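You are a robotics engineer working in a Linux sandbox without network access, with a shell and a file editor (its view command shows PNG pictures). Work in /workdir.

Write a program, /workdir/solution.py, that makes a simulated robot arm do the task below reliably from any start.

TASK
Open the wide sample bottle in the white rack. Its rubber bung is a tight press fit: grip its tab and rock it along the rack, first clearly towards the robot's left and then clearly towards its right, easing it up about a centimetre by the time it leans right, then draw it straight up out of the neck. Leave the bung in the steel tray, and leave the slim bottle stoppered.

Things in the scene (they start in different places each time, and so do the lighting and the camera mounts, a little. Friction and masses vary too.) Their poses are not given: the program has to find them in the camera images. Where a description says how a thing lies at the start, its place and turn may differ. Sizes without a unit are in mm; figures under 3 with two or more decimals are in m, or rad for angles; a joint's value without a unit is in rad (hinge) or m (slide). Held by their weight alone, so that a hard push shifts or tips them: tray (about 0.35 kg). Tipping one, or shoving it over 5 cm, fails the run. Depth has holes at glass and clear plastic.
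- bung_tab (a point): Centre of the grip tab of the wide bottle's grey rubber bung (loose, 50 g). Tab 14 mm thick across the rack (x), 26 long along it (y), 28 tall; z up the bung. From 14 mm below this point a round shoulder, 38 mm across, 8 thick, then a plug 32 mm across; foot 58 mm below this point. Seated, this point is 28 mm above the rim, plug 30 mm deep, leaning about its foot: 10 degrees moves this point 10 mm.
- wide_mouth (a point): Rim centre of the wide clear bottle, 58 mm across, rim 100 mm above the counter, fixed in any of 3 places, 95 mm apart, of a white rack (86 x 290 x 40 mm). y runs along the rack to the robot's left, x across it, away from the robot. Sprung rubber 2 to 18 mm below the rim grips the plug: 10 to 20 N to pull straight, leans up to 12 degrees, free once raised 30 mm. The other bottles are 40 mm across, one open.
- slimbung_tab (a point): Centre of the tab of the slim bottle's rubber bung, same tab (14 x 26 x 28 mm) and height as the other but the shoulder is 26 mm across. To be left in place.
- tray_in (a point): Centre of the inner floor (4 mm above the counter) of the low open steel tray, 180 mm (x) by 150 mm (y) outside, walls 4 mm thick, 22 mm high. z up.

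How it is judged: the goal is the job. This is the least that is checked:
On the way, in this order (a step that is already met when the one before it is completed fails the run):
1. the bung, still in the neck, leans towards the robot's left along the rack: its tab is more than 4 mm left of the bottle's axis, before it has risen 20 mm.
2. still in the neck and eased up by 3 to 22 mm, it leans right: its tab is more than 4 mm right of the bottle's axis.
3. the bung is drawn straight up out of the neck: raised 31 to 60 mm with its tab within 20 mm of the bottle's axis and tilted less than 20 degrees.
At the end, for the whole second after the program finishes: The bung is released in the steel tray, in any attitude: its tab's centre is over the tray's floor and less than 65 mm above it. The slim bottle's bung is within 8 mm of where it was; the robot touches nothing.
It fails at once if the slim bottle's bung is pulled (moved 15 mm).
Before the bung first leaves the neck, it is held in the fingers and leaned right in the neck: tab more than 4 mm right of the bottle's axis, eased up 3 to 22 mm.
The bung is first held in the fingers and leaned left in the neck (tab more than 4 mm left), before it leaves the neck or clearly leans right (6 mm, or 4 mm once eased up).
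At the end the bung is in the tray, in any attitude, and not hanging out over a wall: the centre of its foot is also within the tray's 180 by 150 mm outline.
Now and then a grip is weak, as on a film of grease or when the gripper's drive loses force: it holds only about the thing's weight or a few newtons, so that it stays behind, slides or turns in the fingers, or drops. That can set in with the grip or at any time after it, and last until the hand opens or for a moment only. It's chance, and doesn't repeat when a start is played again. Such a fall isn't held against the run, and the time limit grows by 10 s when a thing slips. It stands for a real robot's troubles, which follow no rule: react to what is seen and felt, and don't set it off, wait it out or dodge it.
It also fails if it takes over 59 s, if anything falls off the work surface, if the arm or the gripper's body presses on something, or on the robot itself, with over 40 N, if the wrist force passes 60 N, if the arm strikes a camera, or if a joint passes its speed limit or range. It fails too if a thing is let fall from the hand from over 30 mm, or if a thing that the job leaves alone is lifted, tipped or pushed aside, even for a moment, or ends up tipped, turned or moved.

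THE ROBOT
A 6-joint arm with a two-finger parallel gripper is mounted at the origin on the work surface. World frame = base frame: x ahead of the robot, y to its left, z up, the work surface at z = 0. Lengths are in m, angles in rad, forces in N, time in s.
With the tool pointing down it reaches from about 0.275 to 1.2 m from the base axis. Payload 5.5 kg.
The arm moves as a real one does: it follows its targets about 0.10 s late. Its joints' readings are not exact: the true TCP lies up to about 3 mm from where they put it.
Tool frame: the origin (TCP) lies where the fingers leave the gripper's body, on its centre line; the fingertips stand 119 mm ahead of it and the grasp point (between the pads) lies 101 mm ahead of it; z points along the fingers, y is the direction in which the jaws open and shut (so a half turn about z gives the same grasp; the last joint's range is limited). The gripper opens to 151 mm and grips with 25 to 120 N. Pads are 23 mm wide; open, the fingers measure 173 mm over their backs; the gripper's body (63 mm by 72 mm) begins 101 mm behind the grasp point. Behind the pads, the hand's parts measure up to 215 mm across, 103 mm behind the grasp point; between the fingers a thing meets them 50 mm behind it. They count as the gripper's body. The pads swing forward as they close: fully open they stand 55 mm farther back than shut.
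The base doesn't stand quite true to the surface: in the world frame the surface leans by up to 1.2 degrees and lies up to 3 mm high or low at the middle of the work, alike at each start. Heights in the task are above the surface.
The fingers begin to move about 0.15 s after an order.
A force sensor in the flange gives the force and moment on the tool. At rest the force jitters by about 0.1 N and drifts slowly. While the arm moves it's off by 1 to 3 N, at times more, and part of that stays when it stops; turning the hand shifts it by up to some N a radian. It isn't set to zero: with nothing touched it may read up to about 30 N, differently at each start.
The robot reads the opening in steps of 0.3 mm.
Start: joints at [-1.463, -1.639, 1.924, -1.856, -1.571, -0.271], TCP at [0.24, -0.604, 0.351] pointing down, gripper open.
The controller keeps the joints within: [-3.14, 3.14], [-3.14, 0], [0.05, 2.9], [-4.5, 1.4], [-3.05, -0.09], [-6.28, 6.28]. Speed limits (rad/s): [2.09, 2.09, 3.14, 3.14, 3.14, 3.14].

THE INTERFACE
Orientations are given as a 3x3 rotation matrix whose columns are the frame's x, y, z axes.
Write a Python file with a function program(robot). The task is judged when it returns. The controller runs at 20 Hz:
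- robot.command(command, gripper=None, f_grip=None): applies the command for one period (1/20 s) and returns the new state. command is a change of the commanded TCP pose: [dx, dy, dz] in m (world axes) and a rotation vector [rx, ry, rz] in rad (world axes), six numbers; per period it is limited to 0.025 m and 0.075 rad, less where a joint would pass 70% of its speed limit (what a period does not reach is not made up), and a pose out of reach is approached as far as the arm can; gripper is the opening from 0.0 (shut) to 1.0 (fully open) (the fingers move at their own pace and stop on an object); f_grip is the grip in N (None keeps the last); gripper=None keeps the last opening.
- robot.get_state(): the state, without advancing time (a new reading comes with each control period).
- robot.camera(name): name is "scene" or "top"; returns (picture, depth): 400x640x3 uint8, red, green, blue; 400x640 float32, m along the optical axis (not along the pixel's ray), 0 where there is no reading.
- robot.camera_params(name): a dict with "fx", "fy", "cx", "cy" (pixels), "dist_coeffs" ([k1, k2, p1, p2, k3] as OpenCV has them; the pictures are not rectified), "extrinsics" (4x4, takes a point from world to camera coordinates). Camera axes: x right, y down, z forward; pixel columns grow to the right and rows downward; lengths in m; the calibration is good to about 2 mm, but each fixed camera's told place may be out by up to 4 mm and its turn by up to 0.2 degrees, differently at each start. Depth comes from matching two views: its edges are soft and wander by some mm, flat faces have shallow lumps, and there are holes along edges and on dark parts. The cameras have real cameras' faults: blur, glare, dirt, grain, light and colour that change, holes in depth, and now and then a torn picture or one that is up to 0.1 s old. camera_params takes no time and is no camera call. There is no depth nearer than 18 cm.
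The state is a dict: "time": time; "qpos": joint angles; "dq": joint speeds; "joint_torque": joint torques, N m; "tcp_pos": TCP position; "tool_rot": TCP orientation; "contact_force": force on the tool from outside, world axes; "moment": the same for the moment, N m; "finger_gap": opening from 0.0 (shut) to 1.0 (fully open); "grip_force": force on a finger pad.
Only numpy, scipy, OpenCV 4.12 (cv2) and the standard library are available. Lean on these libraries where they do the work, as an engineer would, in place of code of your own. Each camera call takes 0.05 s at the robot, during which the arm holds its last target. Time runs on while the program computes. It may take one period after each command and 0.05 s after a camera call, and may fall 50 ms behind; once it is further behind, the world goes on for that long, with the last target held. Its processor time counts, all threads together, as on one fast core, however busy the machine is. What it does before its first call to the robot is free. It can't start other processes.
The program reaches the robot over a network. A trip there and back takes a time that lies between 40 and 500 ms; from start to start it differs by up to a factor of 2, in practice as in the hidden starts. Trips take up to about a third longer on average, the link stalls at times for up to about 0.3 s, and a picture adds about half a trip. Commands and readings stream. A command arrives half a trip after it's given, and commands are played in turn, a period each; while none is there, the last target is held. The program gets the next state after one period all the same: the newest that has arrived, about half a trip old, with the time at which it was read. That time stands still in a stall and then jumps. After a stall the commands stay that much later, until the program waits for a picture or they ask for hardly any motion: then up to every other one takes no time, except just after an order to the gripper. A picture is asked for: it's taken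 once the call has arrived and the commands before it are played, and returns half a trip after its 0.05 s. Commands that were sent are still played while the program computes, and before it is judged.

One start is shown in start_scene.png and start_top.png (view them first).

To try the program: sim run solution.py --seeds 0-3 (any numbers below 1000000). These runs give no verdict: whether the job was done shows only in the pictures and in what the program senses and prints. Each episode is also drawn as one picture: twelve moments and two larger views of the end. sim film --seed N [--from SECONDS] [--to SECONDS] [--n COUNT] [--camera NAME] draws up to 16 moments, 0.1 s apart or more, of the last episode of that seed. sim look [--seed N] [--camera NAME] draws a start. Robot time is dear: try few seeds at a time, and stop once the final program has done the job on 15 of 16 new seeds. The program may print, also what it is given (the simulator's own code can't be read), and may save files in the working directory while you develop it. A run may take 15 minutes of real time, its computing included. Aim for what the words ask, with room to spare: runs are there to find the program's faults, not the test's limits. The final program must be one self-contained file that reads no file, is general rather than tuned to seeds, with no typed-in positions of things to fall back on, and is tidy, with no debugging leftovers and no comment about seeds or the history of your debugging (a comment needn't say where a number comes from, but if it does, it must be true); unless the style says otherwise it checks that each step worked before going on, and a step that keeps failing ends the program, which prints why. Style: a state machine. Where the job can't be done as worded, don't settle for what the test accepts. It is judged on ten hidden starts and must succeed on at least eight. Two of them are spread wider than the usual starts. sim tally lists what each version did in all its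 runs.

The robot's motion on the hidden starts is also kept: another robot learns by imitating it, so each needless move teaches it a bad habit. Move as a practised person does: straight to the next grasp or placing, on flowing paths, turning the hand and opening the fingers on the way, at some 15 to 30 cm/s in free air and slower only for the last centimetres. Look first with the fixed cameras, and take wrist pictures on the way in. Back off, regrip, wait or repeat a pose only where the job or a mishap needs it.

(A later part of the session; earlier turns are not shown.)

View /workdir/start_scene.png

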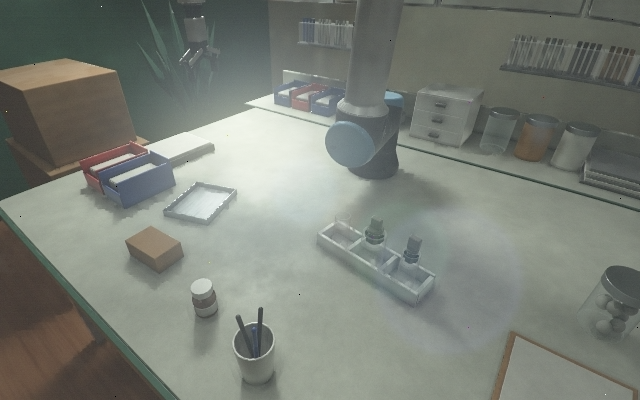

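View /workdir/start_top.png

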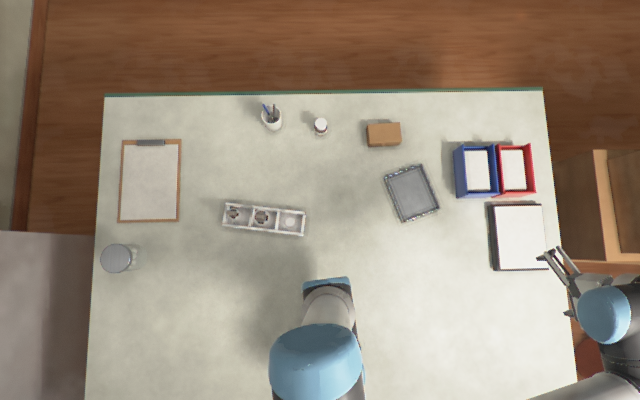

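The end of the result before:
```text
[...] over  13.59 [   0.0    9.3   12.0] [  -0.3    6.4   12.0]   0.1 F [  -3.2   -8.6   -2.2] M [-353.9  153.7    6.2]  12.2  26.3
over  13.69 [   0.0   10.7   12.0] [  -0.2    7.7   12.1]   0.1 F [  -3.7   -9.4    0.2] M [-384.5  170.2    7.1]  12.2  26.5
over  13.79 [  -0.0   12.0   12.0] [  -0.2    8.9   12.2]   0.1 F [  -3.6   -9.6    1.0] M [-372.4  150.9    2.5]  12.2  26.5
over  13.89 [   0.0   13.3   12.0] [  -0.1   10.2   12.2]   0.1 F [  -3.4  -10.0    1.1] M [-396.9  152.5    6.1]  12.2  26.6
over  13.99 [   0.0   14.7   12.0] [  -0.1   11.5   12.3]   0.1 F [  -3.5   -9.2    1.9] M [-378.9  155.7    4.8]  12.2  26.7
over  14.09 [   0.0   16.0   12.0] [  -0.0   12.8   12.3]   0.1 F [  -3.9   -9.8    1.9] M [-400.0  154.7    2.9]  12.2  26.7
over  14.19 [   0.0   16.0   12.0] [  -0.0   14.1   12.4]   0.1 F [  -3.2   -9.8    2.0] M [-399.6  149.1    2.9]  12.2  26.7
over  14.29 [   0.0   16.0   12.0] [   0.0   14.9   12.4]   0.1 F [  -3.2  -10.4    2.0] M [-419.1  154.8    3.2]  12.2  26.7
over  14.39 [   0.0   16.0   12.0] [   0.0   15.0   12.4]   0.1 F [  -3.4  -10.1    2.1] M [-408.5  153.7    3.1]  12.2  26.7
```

```bash
cd /workdir; cat > solution.py <<'E'
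"""Rock the bung out of the wide sample bottle and leave it in the steel tray.

A state machine. When all goes well it runs

    survey > approach > grip > lean_left > lean_right > draw > carry > release > confirm

A bung that slips in the neck is gripped anew (let_go > inspect > approach);
one that falls is looked for and fetched (search > pick_up > carry).
Units are m, rad, N and s. A "height" is measured from the counter.
"""
from collections import Counter, deque, namedtuple

import cv2
import numpy as np
from scipy import ndimage, optimize
from scipy.spatial import cKDTree
from scipy.spatial.transform import Rotation

# The things.
RACK_SIZE = (0.086, 0.290)
RACK_PITCH = 0.095
RIM_HEIGHT = 0.100
WIDE_RADIUS = 0.029
SLIM_RADIUS = 0.020
TAB_HEIGHT = 0.128          # tab centre of a seated bung
TAB_TOP = 0.142
TAB_TO_FOOT = 0.058
TRAY_SIZE = (0.180, 0.150)
TRAY_FLOOR = 0.004

# The robot.
PERIOD = 0.05
GRASP_REACH = 0.101         # TCP to grasp point
TIP_REACH = 0.018           # grasp point to fingertips
FULL_GAP = 0.151
UP = np.array([0.0, 0.0, 1.0])

# The motion.
SPEED = 0.30
CREEP = 0.05
ACCELERATION = 0.8
GRIP_FORCE = 40.0
TAB_GAP = 0.045             # opening with which the fingers go down over the tab
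GRIP_ABOVE_TAB = 0.011      # keeps the fingertips 7 mm clear of the shoulder
LEAN = np.radians(8.0)
LEAN_LIFT = 0.004           # least lift in a lean, so that the pull proves the grip
EASED_LIFT = 0.011          # lift by the time the bung leans right
CARRY_HEIGHT = 0.175        # of the bung's underside, well over the slim bung
RELEASE_CLEARANCE = 0.007

# The checks.
EMPTY_GAP = 0.005
HELD_FORCE = 5.0            # a bung that follows the hand in the neck resists with more
LEAN_FORCE = 1.5            # a leaning bung pushes back along the rack with more
FREE_LIFT = 0.024           # lift at which the neck's pull dies away
BUMP_FORCE = 12.0
MAX_VISITS = 5

# Height maps cover the counter in front of the robot.
MAP_ORIGIN = np.array([0.15, -0.75])
MAP_CELL = 0.004
MAP_SHAPE = (225, 375)

View = namedtuple("View", "points areas")
Outline = namedtuple("Outline", "centre yaw match")
Grasp = namedtuple("Grasp", "centre height yaw gap hang")


class Failure(Exception):
    """The job cannot go on; the text says why."""


# ---------------------------------------------------------------- geometry

def axes(yaw):
    """Columns: the x and y axes of a plane frame turned by yaw."""
    return np.array([[np.cos(yaw), -np.sin(yaw)], [np.sin(yaw), np.cos(yaw)]])


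def turn(rotvec):
    return Rotation.from_rotvec(rotvec).as_matrix()


def rotvec_between(start, end):
    return Rotation.from_matrix(end @ start.T).as_rotvec()


def ease(s):
    s = np.clip(s, 0.0, 1.0)
    return s * s * (3 - 2 * s)


def distance_from(points, xy):
    return np.linalg.norm(points[:, :2] - xy, axis=1)


def wall_distance(local, size):
    """Signed distance from a rectangle's outline, negative inside."""
    return np.max(np.abs(local) - np.array(size) / 2, axis=-1)


# ---------------------------------------------------------------- perception

class Camera:
    """A fixed depth camera."""

    def __init__(self, robot, name):
        self.robot, self.name = robot, name
        p = robot.camera_params(name)
        matrix = np.array([[p["fx"], 0, p["cx"]], [0, p["fy"], p["cy"]], [0, 0, 1]])
        pixels = np.mgrid[:640, :400].T.reshape(-1, 1, 2).astype(np.float32)
        rays = cv2.undistortPoints(pixels, matrix, np.asarray(p["dist_coeffs"], float))[:, 0]
        pose = np.linalg.inv(p["extrinsics"])
        self.rays = (np.c_[rays, np.ones(len(rays))] @ pose[:3, :3].T).astype(np.float32)
        self.origin = pose[:3, 3].astype(np.float32)
        self.focal = p["fx"]
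        self.plane = None

    def look(self):
        """The points seen, as (x, y, height), and the area that each covers."""
        depth = self.robot.camera(self.name)[1].ravel()
        points = self.rays * depth[:, None] + self.origin
        keep = (depth > 0) & (points[:, 2] > -0.04)
        for k in range(2):
            cell = (points[:, k] - MAP_ORIGIN[k]) / MAP_CELL
            keep &= (cell > 0) & (cell < MAP_SHAPE[k] - 1)
        points = points[keep].astype(float)
        if self.plane is None:
            self.plane = fit_counter(points[::7])
        points[:, 2] -= points[:, :2] @ self.plane[:2] + self.plane[2]
        return View(points, (depth[keep] / self.focal) ** 2)


def fit_counter(points):
    """Fits z = a x + b y + c to the counter, leaving out what stands on it."""
    design = np.c_[points[:, :2], np.ones(len(points))]
    plane = np.zeros(3)
    for band in (0.025, 0.010, 0.006, 0.004, 0.004):
        near = np.abs(points[:, 2] - design @ plane) < band
        if near.sum() < 200:
            raise Failure("the counter is not seen")
        plane = np.linalg.lstsq(design[near], points[near, 2], rcond=None)[0]
    return plane


def merge(views):
    """Several views from one camera as one."""
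    return View(np.vstack([v.points for v in views]),
                np.concatenate([v.areas for v in views]) / len(views))


def cell_index(points):
    cells = np.rint((points[:, :2] - MAP_ORIGIN) / MAP_CELL).astype(int)
    return np.ravel_multi_index(cells.T, MAP_SHAPE)


def cell_sums(index, weights=None):
    return np.bincount(index, weights, np.prod(MAP_SHAPE)).reshape(MAP_SHAPE).astype(np.float32)


def height_map(points, ceiling):
    """Smoothed mean height per cell, capped at ceiling; unseen cells count as bare counter."""
    index = cell_index(points)
    total = cv2.GaussianBlur(cell_sums(index, np.minimum(points[:, 2], ceiling)), (0, 0), 0.8)
    count = cv2.GaussianBlur(cell_sums(index), (0, 0), 0.8)
    return total / (count + 0.02)


def tray_shape(local):
    d = wall_distance(local, TRAY_SIZE) + 0.002
    return np.maximum(np.exp(-0.5 * (d / 0.006) ** 2), 0.25 * (d < 0))


def rack_shape(local):
    d = wall_distance(local, RACK_SIZE) + 0.003
    dividers = np.where(d < 0, np.abs(local[..., 1]) - RACK_PITCH / 2, 1.0)
    return np.exp(-0.5 * (np.minimum(np.abs(d), np.abs(dividers)) / 0.006) ** 2)


def find_outline(heights, shape, size):
    """Best match of a walled thing in a height map. Its x axis points away from the robot."""
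    half = np.array(size) / 2 + 0.016
    coarse, cell = cv2.pyrDown(heights), 2 * MAP_CELL
    best, start = -1.0, None
    for yaw in np.radians(np.arange(-90, 90, 5)):
        n = np.ceil(np.abs(axes(yaw)) @ half / cell).astype(int)
        local = np.moveaxis(np.mgrid[-n[0]:n[0] + 1, -n[1]:n[1] + 1], 0, -1) * cell @ axes(yaw)
        mask = np.all(np.abs(local) < half, axis=-1).astype(np.float32)
        score = cv2.matchTemplate(coarse, shape(local).astype(np.float32),
                                  cv2.TM_CCOEFF_NORMED, mask=mask)
        score[~(score <= 1)] = 0
        peak = np.unravel_index(score.argmax(), score.shape)
        if score[peak] > best:
            best, start = score[peak], np.r_[MAP_ORIGIN + (peak + n) * cell, yaw]

    local = np.mgrid[-half[0]:half[0]:MAP_CELL, -half[1]:half[1]:MAP_CELL].reshape(2, -1).T
    model = shape(local)

    def mismatch(pose):
        cells = (pose[:2] + local @ axes(pose[2]).T - MAP_ORIGIN) / MAP_CELL
        return -np.corrcoef(model, ndimage.map_coordinates(heights, cells.T, order=1))[0, 1]

    simplex = start + np.r_[np.zeros((1, 3)), np.diag([0.004, 0.004, 0.04])]
    fit = optimize.minimize(mismatch, start, method="Nelder-Mead",
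                            options={"initial_simplex": simplex, "xatol": 3e-4, "fatol": 1e-3})
    return Outline(fit.x[:2], (fit.x[2] + np.pi / 2) % np.pi - np.pi / 2, -fit.fun)


def bung_area(view, xy):
    """Area seen of whatever stands out of the bottle at xy."""
    height = view.points[:, 2]
    above = (height > RIM_HEIGHT) & (height < TAB_TOP + 0.012)
    return view.areas[above][distance_from(view.points[above], xy) < 0.035].sum()


def find_tab(view, xy, ceiling):
    """(x, y, height of the top) of a tab near xy and below ceiling, or None."""
    height = view.points[:, 2]
    near = (distance_from(view.points, xy) < 0.028) & (height > RIM_HEIGHT + 0.008) & (height < ceiling)
    if view.areas[near].sum() < 150e-6:
        return None
    points = view.points[near]
    top = np.percentile(points[:, 2], 95)
    if top < TAB_HEIGHT:
        return None
    return np.r_[points[points[:, 2] > top - 0.014, :2].mean(axis=0), top]


def new_points(view, before, ceiling):
    """The part of a view below ceiling where there was nothing before."""
    height = view.points[:, 2]
    raised = (height > 0.014) & (height < ceiling)
    points, areas = view.points[raised], view.areas[raised]
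    tree = cKDTree(before.points[before.points[:, 2] > 0.008])
    new = tree.query(points, distance_upper_bound=0.01)[0] > 0.008
    return View(points[new], areas[new])


def largest_lump(views):
    """The points of the largest connected lump if it can be the bung, else None."""
    points = np.vstack([v.points for v in views])
    areas = np.concatenate([v.areas for v in views])
    if len(points) == 0:
        return None
    index = cell_index(points)
    filled = cv2.GaussianBlur(cell_sums(index, areas), (0, 0), 1.0) > 0.25 * MAP_CELL ** 2
    labels = ndimage.label(filled)[0].ravel()[index]
    sizes = np.bincount(labels, areas * (labels > 0))
    return points[labels == sizes.argmax()] if sizes.max() > 350e-6 else None


def plan_grasp(lump, obstacles):
    """A grasp from above on a fallen bung that keeps the hand off the obstacles, or None."""
    top = np.percentile(lump[:, 2], 95)
    frame = np.linalg.eigh(np.cov(lump[:, :2].T))[1]
    low, high = np.percentile(lump[:, :2] @ frame, [2, 98], axis=0)
    centre = frame @ (low + high) / 2
    across = np.arctan2(frame[1, 0], frame[0, 0])
    if top < 0.050 or high[1] - low[1] > 0.050:
        options = [(0, 0.065), (15, 0.070), (-15, 0.070), (90, 0.100), (0, 0.052)]
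        height = max(top - 0.018, TIP_REACH + 0.005)
        hang = min(height, 0.034)
    else:
        options = [(angle, 0.060) for angle in range(0, 180, 15)]
        height = top - 0.018
        hang = min(height, 0.054)
    for angle, gap in options:
        yaw = across + np.radians(angle)
        along, aside = np.abs((obstacles[:, :2] - centre) @ axes(yaw)).T
        above = obstacles[:, 2] - height
        fingers = (above > -TIP_REACH - 0.002) & (aside < 0.015) & (np.abs(along - gap / 2) < 0.014)
        knuckles = (above > 0.020) & (aside < 0.022) & (along < gap / 2 + 0.040)
        body = (above > 0.070) & (aside < 0.040) & (along < 0.112)
        if np.count_nonzero(fingers | knuckles | body) < 3:
            return Grasp(centre, height, yaw, gap, hang)
    return None


# ---------------------------------------------------------------- motion

def plan_path(corners, slow_start=0.0, slow_end=0.0):
    """Positions, one a period, along a polyline with rounded corners, from rest to rest."""
    corners = np.array(corners)
    legs = np.maximum(np.linalg.norm(np.diff(corners, axis=0), axis=1), 1e-6)
    s = np.linspace(0, 1, 40)[:, None]
    line = [corners[:1]]
    for k in range(1, len(corners) - 1):
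        before = corners[k] + (corners[k - 1] - corners[k]) * min(0.5, 0.10 / legs[k - 1])
        after = corners[k] + (corners[k + 1] - corners[k]) * min(0.5, 0.10 / legs[k])
        line.append((1 - s) ** 2 * before + 2 * s * (1 - s) * corners[k] + s ** 2 * after)
    line = np.vstack(line + [corners[-1:]])
    arc = np.r_[0, np.cumsum(np.linalg.norm(np.diff(line, axis=0), axis=1))]
    if arc[-1] < 1e-4:
        return corners[-1:]

    def at(distances):
        return np.stack([np.interp(distances, arc, line[:, k]) for k in range(3)], axis=1)

    along, ds = np.linspace(0, arc[-1], 200, retstep=True)
    bend = np.linalg.norm(np.gradient(np.gradient(at(along), ds, axis=0), ds, axis=0), axis=1)
    limit = np.minimum(SPEED, np.sqrt(2 * ACCELERATION / (bend + 1e-6)))
    limit[(along < slow_start) | (along > arc[-1] - slow_end)] = CREEP
    limit[[0, -1]] = 0
    speed = np.sqrt(np.min(limit ** 2 + 2 * ACCELERATION * np.abs(along[:, None] - along), axis=1))
    times = np.r_[0, np.cumsum(2 * ds / (speed[1:] + speed[:-1]))]
    ticks = np.linspace(0, times[-1], int(np.ceil(times[-1] / PERIOD)) + 1)[1:]
    return at(np.interp(ticks, times, along))


class Arm:
    """Streams poses of the grasp point. pos and rot are as commanded; the readings come later."""

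    def __init__(self, robot):
        self.robot = robot
        self.state = robot.get_state()
        self.readings = deque([self.state], maxlen=3)
        self.rot = np.array(self.state["tool_rot"])
        self.pos = self.read_pos
        self.velocity = np.zeros(3)
        self.opening = None
        self.zero = np.zeros(3)

    @property
    def read_pos(self):
        return self.state["tcp_pos"] + self.state["tool_rot"][:, 2] * GRASP_REACH

    @property
    def gap(self):
        return self.state["finger_gap"] * FULL_GAP

    @property
    def force(self):
        return self.state["contact_force"] - self.zero

    def tare(self):
        self.zero = np.mean([r["contact_force"] for r in self.readings], axis=0)

    def set_gap(self, gap):
        """The order goes out with the next step."""
        self.opening = gap / FULL_GAP

    def step(self, pos, rot):
        shift = pos - self.pos - (rot[:, 2] - self.rot[:, 2]) * GRASP_REACH
        grip = None if self.opening is None else GRIP_FORCE
        self.state = self.robot.command(np.r_[shift, rotvec_between(self.rot, rot)], self.opening, grip)
        self.velocity, self.pos, self.rot, self.opening = pos - self.pos, pos, rot, None
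        if self.state["time"] > self.readings[-1]["time"]:
            self.readings.append(self.state)

    def hold(self, seconds):
        for _ in range(round(seconds / PERIOD)):
            self.step(self.pos, self.rot)

    def wait_for(self, condition, seconds=2.0):
        for _ in range(round(seconds / PERIOD)):
            if condition():
                return True
            self.step(self.pos, self.rot)
        return False

    def follow(self, path, rot=None, stop=None):
        """Follows a path, turning to rot on the way. False if stop() cut it short."""
        start = self.rot
        rotvec = np.zeros(3) if rot is None else rotvec_between(start, rot)
        for k, pos in enumerate(path, 1):
            self.step(pos, turn(rotvec * ease(k / len(path) / 0.75)) @ start)
            if stop and stop():
                return False
        return True

    def move(self, corners, rot=None, stop=None, **slow):
        return self.follow(plan_path([self.pos, *corners], **slow), rot, stop)

    def brake(self):
        velocity = self.velocity
        for share in (0.8, 0.6, 0.4, 0.2):
            self.step(self.pos + share * velocity, self.rot)

    def arrived(self):
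        return np.linalg.norm(self.read_pos - self.pos) < 0.002

    def close(self):
        """Shuts the fingers until they stop, taring the force sensor while they are still free."""
        opened = self.gap
        self.set_gap(0.0)

        def stopped():
            if self.gap > opened - 0.012:
                self.tare()
            gaps = [r["finger_gap"] * FULL_GAP for r in self.readings]
            return self.gap < opened - 0.004 and abs(gaps[-1] - gaps[-2]) < 0.0007

        return self.wait_for(stopped) and self.gap > EMPTY_GAP


# ---------------------------------------------------------------- the job

class Job:
    """Each state is a method that does its step, checks it and returns the next state."""

    def __init__(self, robot):
        self.scene, self.top = Camera(robot, "scene"), Camera(robot, "top")
        self.cameras = (self.scene, self.top)
        self.arm = Arm(robot)
        self.home = (self.arm.pos, self.arm.rot)
        self.frames = {camera: [] for camera in self.cameras}
        self.trouble = "nothing"

        # Found by the survey.
        self.before = None      # each camera's view of the untouched scene
        self.plane = None
        self.tray = None
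        self.mouth = None       # (x, y) of the wide bottle
        self.slots = None
        self.rack_frame = None  # columns: across the rack, to the left along it, up
        self.seated = None      # the seated tab as the scene camera finds it

        # Progress.
        self.tab = None         # tab centre of the upright bung, when it was last seen
        self.raised = 0.0       # how far above its seat the bung then stood
        self.next_in_neck = self.lean_left
        self.lean, self.lift = 0.0, 0.0
        self.grasp = None       # planned for a fallen bung
        self.path = None        # what is left of the way to the tray

    def run(self):
        state, visits = self.survey, Counter()
        while state is not None:
            visits[state.__name__] += 1
            if visits[state.__name__] > MAX_VISITS:
                raise Failure(f"{state.__name__} was tried {MAX_VISITS} times; last, {self.trouble}")
            state = state()

    def mishap(self, trouble, state):
        self.trouble = trouble
        print(f"{self.arm.state['time']:.1f} s: {trouble}; next: {state.__name__}")
        return state

    # Helpers.

    def at_height(self, xy, height):
        return np.r_[xy, self.plane @ np.r_[xy, 1.0] + height]

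    def height_of(self, pos):
        return pos[2] - self.at_height(pos[:2], 0.0)[2]

    def upright_frame(self, yaw):
        """A frame square on the counter with its x axis at yaw."""
        z = np.r_[-self.plane[:2], 1.0]
        y = np.cross(z, [np.cos(yaw), np.sin(yaw), 0.0])
        frame = np.c_[np.cross(y, z), y, z]
        return frame / np.linalg.norm(frame, axis=0)

    def hand_rotation(self, frame):
        """Pointing down with the jaws along the frame's x axis, the nearer way round."""
        x, y, z = frame.T
        sign = 1.0 if x @ self.arm.rot[:, 1] > 0 else -1.0
        return np.c_[sign * y, sign * x, -z]

    def hand_pose(self, lean, lift):
        """Where the hand holds the bung leaned left about its foot and lifted."""
        across, _, up = self.rack_frame.T
        tilt = turn(-lean * across)
        foot = self.tab + (lift - TAB_TO_FOOT) * up
        return foot + tilt @ up * (TAB_TO_FOOT + GRIP_ABOVE_TAB), tilt @ self.hand_rotation(self.rack_frame)

    def read_offset(self):
        """The hand's read position from where it gripped, in the rack's frame."""
        return (self.arm.read_pos - self.hand_pose(0.0, 0.0)[0]) @ self.rack_frame

    def rock(self, lean, lift, seconds, lead=1.0, stop=None):
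        """Swings to a lean and lift; with lead below 1 the lift comes first."""
        steps = round(seconds / PERIOD)
        lean_0, lift_0 = self.lean, self.lift
        for s in np.arange(1, steps + 1) / steps:
            self.lean = lean_0 + (lean - lean_0) * ease(s)
            self.lift = lift_0 + (lift - lift_0) * s ** lead
            self.arm.step(*self.hand_pose(self.lean, self.lift))
            if stop and stop():
                return False
        return True

    def slipping(self):
        """True if the hand is easing up but has not felt the neck's pull in two readings."""
        if self.arm.gap < EMPTY_GAP:
            return True
        if self.read_offset()[2] < 0.002:
            return False
        forces = [(r["contact_force"] - self.arm.zero) @ self.rack_frame for r in self.arm.readings]
        return all(np.hypot(f[1], f[2]) < HELD_FORCE for f in forces[-2:])

    def lean_and_feel(self, side, lift, seconds):
        """Leans to a side (1 left, -1 right) and feels whether the bung came along."""
        lead = 0.5 if self.lift == 0 else 1.0
        if not self.rock(side * LEAN, lift, seconds, lead, self.slipping):
            return False
        reach = 0.85 * np.sin(LEAN) * (TAB_TO_FOOT + GRIP_ABOVE_TAB)
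        there = self.arm.wait_for(lambda: self.slipping() or side * self.read_offset()[1] > reach)
        _, along, up = self.arm.force @ self.rack_frame
        return there and -side * along > LEAN_FORCE and np.hypot(along, up) > HELD_FORCE

    def plan_carry(self, hang, slow_start):
        """Straight up, over and down into the tray, for a bung that hangs this far below the grasp."""
        rise = CARRY_HEIGHT + hang - self.height_of(self.arm.pos)
        corners = [self.arm.pos, self.arm.pos + max(rise, 0.08) * self.rack_frame[:, 2],
                   self.at_height(self.tray.centre, CARRY_HEIGHT + hang),
                   self.at_height(self.tray.centre, TRAY_FLOOR + RELEASE_CLEARANCE + hang)]
        self.path = plan_path(corners, slow_start, slow_end=0.012)

    def tray_distance(self, points):
        return wall_distance((points[..., :2] - self.tray.centre) @ axes(self.tray.yaw), TRAY_SIZE)

    def lies_in_tray(self, lump):
        return lump is not None and np.percentile(self.tray_distance(lump), 97) < 0.002

    def find_in_neck(self, view, ceiling):
        """Updates the bung's place from a scene view; False if it doesn't stand in the neck."""
        seen = find_tab(view, self.mouth, ceiling)
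        if seen is None:
            return False
        shift = seen - self.seated
        if np.hypot(shift[0], shift[1]) > 0.014 or shift[2] < -0.008:
            return False
        self.raised = max(shift[2], 0.0)
        self.tab = self.at_height(self.mouth + shift[:2], TAB_HEIGHT + self.raised)
        return True

    def obstacles(self):
        """Points on all that stood there at first, with the glass, which gives no depth, filled in."""
        seen = np.vstack([view.points for view in self.before.values()])
        seen = seen[seen[:, 2] > 0.012]
        parts = [seen[(distance_from(seen, self.mouth) > 0.03) | (seen[:, 2] < RIM_HEIGHT)]]
        angle, height = np.mgrid[0:2 * np.pi:0.2, 0.01:RIM_HEIGHT + 0.001:0.005].reshape(2, -1)
        for slot in self.slots:
            radius = WIDE_RADIUS if np.linalg.norm(slot - self.mouth) < WIDE_RADIUS else SLIM_RADIUS
            parts.append(np.c_[slot + radius * np.c_[np.cos(angle), np.sin(angle)], height])
        return np.vstack(parts)

    # States.

    def survey(self):
        """Finds the rack, the wide bung and the tray. Each try adds a picture per camera."""
        for camera in self.cameras:
            self.frames[camera].append(camera.look())
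        self.before = {camera: merge(self.frames[camera]) for camera in self.cameras}
        self.plane = np.mean([camera.plane for camera in self.cameras], axis=0)
        scene, top = self.before[self.scene], self.before[self.top]

        rack = find_outline(height_map(top.points[top.points[:, 2] < 0.06], 0.04), rack_shape, RACK_SIZE)
        if rack.match < 0.55:
            return self.mishap("the rack is not found", self.survey)
        points = np.vstack([scene.points, top.points])
        self.tray = find_outline(height_map(points, 0.02), tray_shape, TRAY_SIZE)
        if self.tray.match < 0.55:
            return self.mishap("the tray is not found", self.survey)

        # The wide bung covers a clearly larger area than the slim one.
        self.slots = [rack.centre + k * RACK_PITCH * axes(rack.yaw)[:, 1] for k in (-1, 0, 1)]
        areas = np.array([[bung_area(view, slot) for view in (scene, top)] for slot in self.slots])
        _, slim, wide = np.argsort(areas.sum(axis=1))
        tabs = [find_tab(view, self.slots[wide], TAB_TOP + 0.012) for view in (scene, top)]
        whole = [tab for tab, area in zip(tabs, areas[wide]) if tab is not None and area > 950e-6]
        if not whole or areas[wide].sum() < 1.2 * areas[slim].sum():
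            return self.mishap("the wide bung is not told from the slim one", self.survey)

        self.mouth = np.mean(whole, axis=0)[:2]
        self.seated = np.r_[self.mouth, TAB_TOP] if tabs[0] is None else tabs[0]
        self.tab = self.at_height(self.mouth, TAB_HEIGHT)
        self.rack_frame = self.upright_frame(rack.yaw)
        return self.approach

    def approach(self):
        """Brings the open fingers down over the tab."""
        arm = self.arm
        self.lean, self.lift = 0.0, 0.0
        pos, rot = self.hand_pose(0.0, 0.0)
        far = np.linalg.norm((pos - arm.pos)[:2]) > 0.03
        arm.set_gap(TAB_GAP)
        arm.move([pos + (0.09 if far else 0.04) * self.rack_frame[:, 2], pos], rot, slow_end=0.012)
        return self.grip

    def grip(self):
        arm = self.arm
        if not arm.close() or not arm.arrived() or arm.gap > 0.020:
            return self.mishap("the tab is not between the fingers", self.let_go)
        return self.next_in_neck

    def lean_left(self):
        if not self.lean_and_feel(1, LEAN_LIFT, 0.8):
            return self.mishap("the bung did not follow to the left", self.let_go)
        self.next_in_neck = self.lean_right
        return self.lean_right

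    def lean_right(self):
        lift = max(EASED_LIFT - self.raised, self.lift + LEAN_LIFT)
        if self.raised + lift > 0.021:
            raise Failure("the bung has come up too far to be leaned right in the neck")
        if not self.lean_and_feel(-1, lift, 1.2 if self.lean else 0.8):
            return self.mishap("the bung did not follow to the right", self.let_go)
        self.next_in_neck = self.draw
        return self.draw

    def draw(self):
        """Rights the bung and draws it straight up; the same path goes on to the tray."""
        arm = self.arm
        if self.lean and not self.rock(0.0, self.lift + 0.002, 0.6, stop=self.slipping):
            return self.mishap("the bung slipped while it was righted", self.let_go)
        self.plan_carry(TAB_TO_FOOT + GRIP_ABOVE_TAB, slow_start=0.016)
        sag = 0.0
        for k, pos in enumerate(self.path):
            arm.step(pos, arm.rot)
            if arm.gap < EMPTY_GAP:
                arm.brake()
                return self.mishap("the bung stayed behind", self.let_go)
            lift = self.raised + self.read_offset()[2]
            if lift > FREE_LIFT + 0.030:
                # A pull felt beyond the free lift shows how far the tab has slid down the pads.
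                rest = self.path[k + 1:]
                self.path = rest + np.outer(ease(np.linspace(0, 2, len(rest))), sag * UP)
                return self.carry
            if arm.force[2] < -HELD_FORCE:
                sag = np.clip(lift - FREE_LIFT, 0.0, 0.018)
        raise Failure("the arm did not follow the pull")

    def carry(self):
        arm = self.arm

        def low_over_tray():
            return self.tray_distance(arm.read_pos) < -0.04 and arm.read_pos[2] < self.path[-1][2] + 0.03

        def lost():
            return arm.gap < EMPTY_GAP

        def landed():
            return low_over_tray() and arm.force[2] > BUMP_FORCE

        arm.follow(self.path, stop=lambda: lost() or landed())
        if lost():
            arm.brake()
            over_tray = self.tray_distance(arm.read_pos) < 0
            return self.mishap("the bung fell", self.confirm if over_tray else self.search)
        if landed():
            arm.step(np.r_[arm.pos[:2], arm.read_pos[2] + 0.002], arm.rot)
        return self.release

    def release(self):
        arm = self.arm
        opened = arm.gap + 0.025
        arm.set_gap(opened)
        arm.hold(0.35)
        if not arm.wait_for(lambda: arm.gap > opened - 0.020):
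            return self.mishap("the fingers did not open", self.release)
        return self.confirm

    def confirm(self):
        """Lifts the hand clear and looks whether the bung is in the tray."""
        arm = self.arm
        arm.move([self.at_height(arm.pos[:2], max(self.height_of(arm.pos), 0.135))])
        arm.hold(0.1)
        new = new_points(self.scene.look(), self.before[self.scene], 0.09)
        near = self.tray_distance(new.points) < 0.06
        if self.lies_in_tray(largest_lump([View(new.points[near], new.areas[near])])):
            return None
        return self.mishap("the bung is not seen in the tray", self.search)

    def let_go(self):
        """Opens the fingers and lifts them until the scene camera sees the tab under them."""
        arm = self.arm
        arm.set_gap(TAB_GAP)
        if not arm.wait_for(lambda: arm.gap > 0.028):
            return self.mishap("the fingers did not open", self.let_go)
        above, rot = self.hand_pose(0.0, min(self.lift, 0.015) + 0.065)
        above[2] = max(above[2], arm.pos[2])
        arm.move([above], rot)
        arm.hold(0.15)
        return self.inspect

    def inspect(self):
        ceiling = self.height_of(self.arm.pos) - TIP_REACH - 0.008
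        if self.find_in_neck(merge([self.scene.look(), self.scene.look()]), ceiling):
            return self.approach
        return self.mishap("the bung is not seen in the neck", self.search)

    def search(self):
        """Takes the arm out of the cameras' view and finds where the bung has come to rest."""
        arm = self.arm
        pos, rot = self.home
        arm.set_gap(0.065)
        arm.move([np.r_[arm.pos[:2], max(arm.pos[2], pos[2])], pos], rot)
        arm.hold(0.15)
        last = None
        for _ in range(6):
            views = {camera: camera.look() for camera in self.cameras}
            if self.find_in_neck(views[self.scene], TAB_TOP + 0.045):
                return self.approach
            lump = largest_lump([new_points(views[c], self.before[c], 0.16) for c in self.cameras])
            centre = None if lump is None else lump.mean(axis=0)
            if centre is not None and last is not None and np.linalg.norm(centre - last) < 0.004:
                break
            last = centre
        if lump is None:
            raise Failure("the bung is nowhere to be seen")
        if self.next_in_neck != self.draw:
            raise Failure("the bung left the neck before it was rocked both ways")
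        if self.lies_in_tray(lump):
            return None
        self.grasp = plan_grasp(lump, self.obstacles())
        if self.grasp is None:
            return self.mishap("there is no room for the fingers around the bung", self.search)
        return self.pick_up

    def pick_up(self):
        arm, grasp = self.arm, self.grasp
        pos = self.at_height(grasp.centre, grasp.height)
        rot = self.hand_rotation(self.upright_frame(grasp.yaw))
        arm.tare()
        arm.set_gap(grasp.gap)
        down = arm.move([np.r_[grasp.centre, arm.pos[2]], pos], rot, slow_end=0.025,
                        stop=lambda: arm.force[2] > BUMP_FORCE)
        if not down or not arm.close():
            arm.set_gap(grasp.gap)
            return self.mishap("the fallen bung was missed", self.search)
        self.plan_carry(grasp.hang, slow_start=0.005)
        return self.carry


def program(robot):
    try:
        Job(robot).run()
    except Failure as failure:
        print(f"Stopped: {failure}.")
    else:
        print("The bung is in the tray.")
E
cat > t2.py <<'E'
import solution as S, numpy as np, pickle, time, glob
np.set_printoptions(precision=1,suppress=True)
class R:
    def __init__(s,f,i): s.d=pickle.load(open(f,'rb'));s.i=i
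    def camera_params(s,n): return s.d[n+'_p']
    def camera(s,n): return s.d[n][s.i]
    def get_state(s): return s.d['s']
fo=S.find_outline
def f2(*a):
    r=fo(*a);print('%.2f %5.1f'%(r.match,np.degrees(r.yaw)),end=' ');return r
S.find_outline=f2
for f in sorted(glob.glob('data/c*.pkl')):
  for i in range(4):
    j=S.Job(R(f,i));print(f,end=' ');n=j.survey()
    print(n.__name__,j.tab*1e3,j.tray.centre*1e3,(j.seated-np.r_[j.mouth,0])*1e3,[[int(1e6*S.bung_area(v,s)) for v in j.before.values()] for s in j.slots])
E
python3 t2.py
```

```text
data/c0.pkl 0.78 -17.3 0.76   8.9 approach [653.7 146.7 128.7] [ 412.4 -141.8] [ -2.2  -1.8 140.1] [[0, 0], [782, 507], [1195, 1056]]
data/c0.pkl 0.77 -17.3 0.75   8.3 approach [654.3 146.2 128.7] [ 413.4 -142.8] [ -2.7  -1.5 139.4] [[0, 0], [776, 518], [1205, 979]]
data/c0.pkl 0.77 -17.3 0.76   7.5 approach [654.3 146.1 128.7] [ 413.2 -140.8] [ -1.9  -2.  138.9] [[0, 0], [809, 530], [1134, 1223]]
data/c0.pkl 0.76 -16.8 0.77   8.5 approach [652.8 144.7 128.7] [ 413.2 -141.9] [ -1.4  -1.3 139.1] [[0, 0], [765, 519], [1214, 1161]]
data/c1.pkl 0.78 -13.5 0.69 -18.0 approach [487.1 218.6 124.2] [ 529.4 -174. ] [ -1.8  -0.7 140.1] [[769, 511], [0, 0], [1120, 1181]]
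data/c1.pkl 0.78 -13.7 0.72 -18.5 approach [487.5 218.3 124.1] [ 530.  -173.9] [ -2.9  -0.4 140.3] [[853, 402], [0, 0], [1266, 1229]]
data/c1.pkl 0.75 -13.5 0.71 -17.6 approach [486.2 218.2 124.1] [ 530.  -174.4] [ -1.3   0.  137.7] [[723, 402], [0, 0], [1177, 1180]]
data/c1.pkl 0.77 -13.6 0.69 -17.8 approach [487.4 219.5 124.2] [ 530.9 -174.7] [ -2.9  -1.6 139.4] [[836, 413], [0, 0], [1196, 1130]]
data/c2.pkl 0.80   2.7 0.78 -20.9 approach [488.  -65.5 128.9] [ 515.1 -297. ] [ -1.9   0.5 137.4] [[1315, 1248], [0, 0], [977, 511]]
data/c2.pkl 0.82   2.9 0.78 -20.1 approach [490.  -65.7 128.8] [ 515.4 -297.1] [ -2.1   0.6 136.9] [[1269, 1152], [0, 0], [1027, 611]]
data/c2.pkl 0.78   3.0 0.79 -20.6 approach [488.6 -65.1 128.9] [ 515.6 -297.2] [ -1.4  -0.4 136.7] [[1270, 1250], [0, 0], [877, 580]]
data/c2.pkl 0.79   3.3 0.74 -20.9 approach [489.9 -63.9 128.9] [ 515.2 -296.7] [  0.    0.6 138.1] [[1218, 1249], [0, 0], [900, 568]]
data/c3.pkl 0.75 -14.7 0.78  -6.8 approach [486.8 251.8 127. ] [ 458.7 -210.8] [  1.8   0.2 139.5] [[736, 486], [1170, 1198], [0, 0]]
data/c3.pkl 0.76 -15.0 0.74  -6.6 approach [486.5 252.6 126.9] [ 458.4 -211.1] [  3.6  -0.8 140.5] [[716, 509], [1262, 1292], [0, 0]]
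data/c3.pkl 0.72 -14.6 0.75  -6.6 approach [486.3 251.5 127. ] [ 457.4 -210. ] [  2.4   0.7 139.2] [[816, 443], [1222, 1306], [0, 0]]
data/c3.pkl 0.76 -15.0 0.73  -6.5 approach [485.7 251.9 126.8] [ 458.3 -210.5] [  4.7   0.2 138.2] [[768, 553], [1227, 1262], [0, 0]]
data/c4.pkl 0.75  15.3 0.75  22.6 approach [583.3 103.9 125.5] [ 537.8 -211.3] [  2.3  -1.4 138.6] [[911, 640], [1230, 1072], [0, 0]]
data/c4.pkl 0.73  15.3 0.82  22.8 approach [583.4 104.7 125.4] [ 538.4 -211.1] [  1.4  -1.2 139.2] [[902, 581], [1268, 1243], [0, 0]]
data/c4.pkl 0.75  15.4 0.79  23.3 approach [582.4 104.7 125.5] [ 538.1 -211.4] [  2.2  -1.2 138.5] [[907, 640], [1221, 1243], [0, 0]]
data/c4.pkl 0.75  14.8 0.75  22.3 approach [581.9 105.6 125.4] [ 537.7 -211.3] [  1.5  -2.3 139.3] [[939, 618], [1277, 1272], [0, 0]]
data/c5.pkl 0.76  -8.9 0.76   0.7 approach [413.3  97.1 124.4] [ 572.7 -275.4] [  0.9  -0.  139. ] [[1273, 1234], [0, 0], [889, 610]]
data/c5.pkl 0.77  -9.5 0.79   0.8 approach [414.   96.3 124.5] [ 573.8 -274.7] [  1.5  -0.1 142. ] [[1366, 1255], [0, 0], [855, 447]]
data/c5.pkl 0.78  -9.3 0.76   0.8 approach [414.8  96.7 124.5] [ 573.  -275.3] [  0.1   0.3 138.5] [[1259, 1245], [0, 0], [926, 588]]
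data/c5.pkl 0.83  -8.8 0.78   0.5 approach [414.6  96.6 124.5] [ 572.9 -274.9] [  0.1   0.6 140.1] [[1251, 1275], [0, 0], [899, 564]]
data/c6.pkl 0.74  -3.6 0.76 -15.6 approach [624.4 112.9 131.2] [ 559.5 -311.6] [  4.3   1.7 138.9] [[828, 548], [0, 0], [1208, 1281]]
data/c6.pkl 0.74  -4.3 0.80 -16.6 approach [623.6 115.1 131.1] [ 560.7 -311.7] [  5.6   1.5 139.3] [[786, 560], [0, 0], [1183, 1172]]
data/c6.pkl 0.80  -4.4 0.77 -15.9 approach [624.5 113.7 131.2] [ 560.  -312.1] [  4.5   1.6 139.4] [[883, 461], [0, 0], [1192, 1224]]
data/c6.pkl 0.76  -4.1 0.75 -15.4 approach [623.9 114.2 131. ] [ 560.9 -311.6] [  4.6   1.6 140.1] [[834, 593], [0, 0], [1189, 1195]]
data/c7.pkl 0.74  -7.5 0.74  16.9 approach [558.  267.2 125.6] [ 415.7 -185. ] [  2.5  -1.2 139.4] [[0, 0], [932, 635], [1208, 1266]]
data/c7.pkl 0.72  -7.1 0.74  16.7 approach [559.4 267.5 125.6] [ 416.4 -183.4] [  2.4  -2.1 138.8] [[0, 0], [776, 603], [1173, 1244]]
data/c7.pkl 0.73  -7.3 0.73  17.2 approach [558.2 268.2 125.6] [ 417.1 -185.2] [  2.5  -1.6 138.7] [[0, 0], [867, 628], [1233, 1188]]
data/c7.pkl 0.74  -7.2 0.71  17.0 approach [559.9 266.9 125.6] [ 416.4 -183.4] [  2.   -0.8 139.4] [[0, 0], [879, 624], [1177, 1179]]
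```

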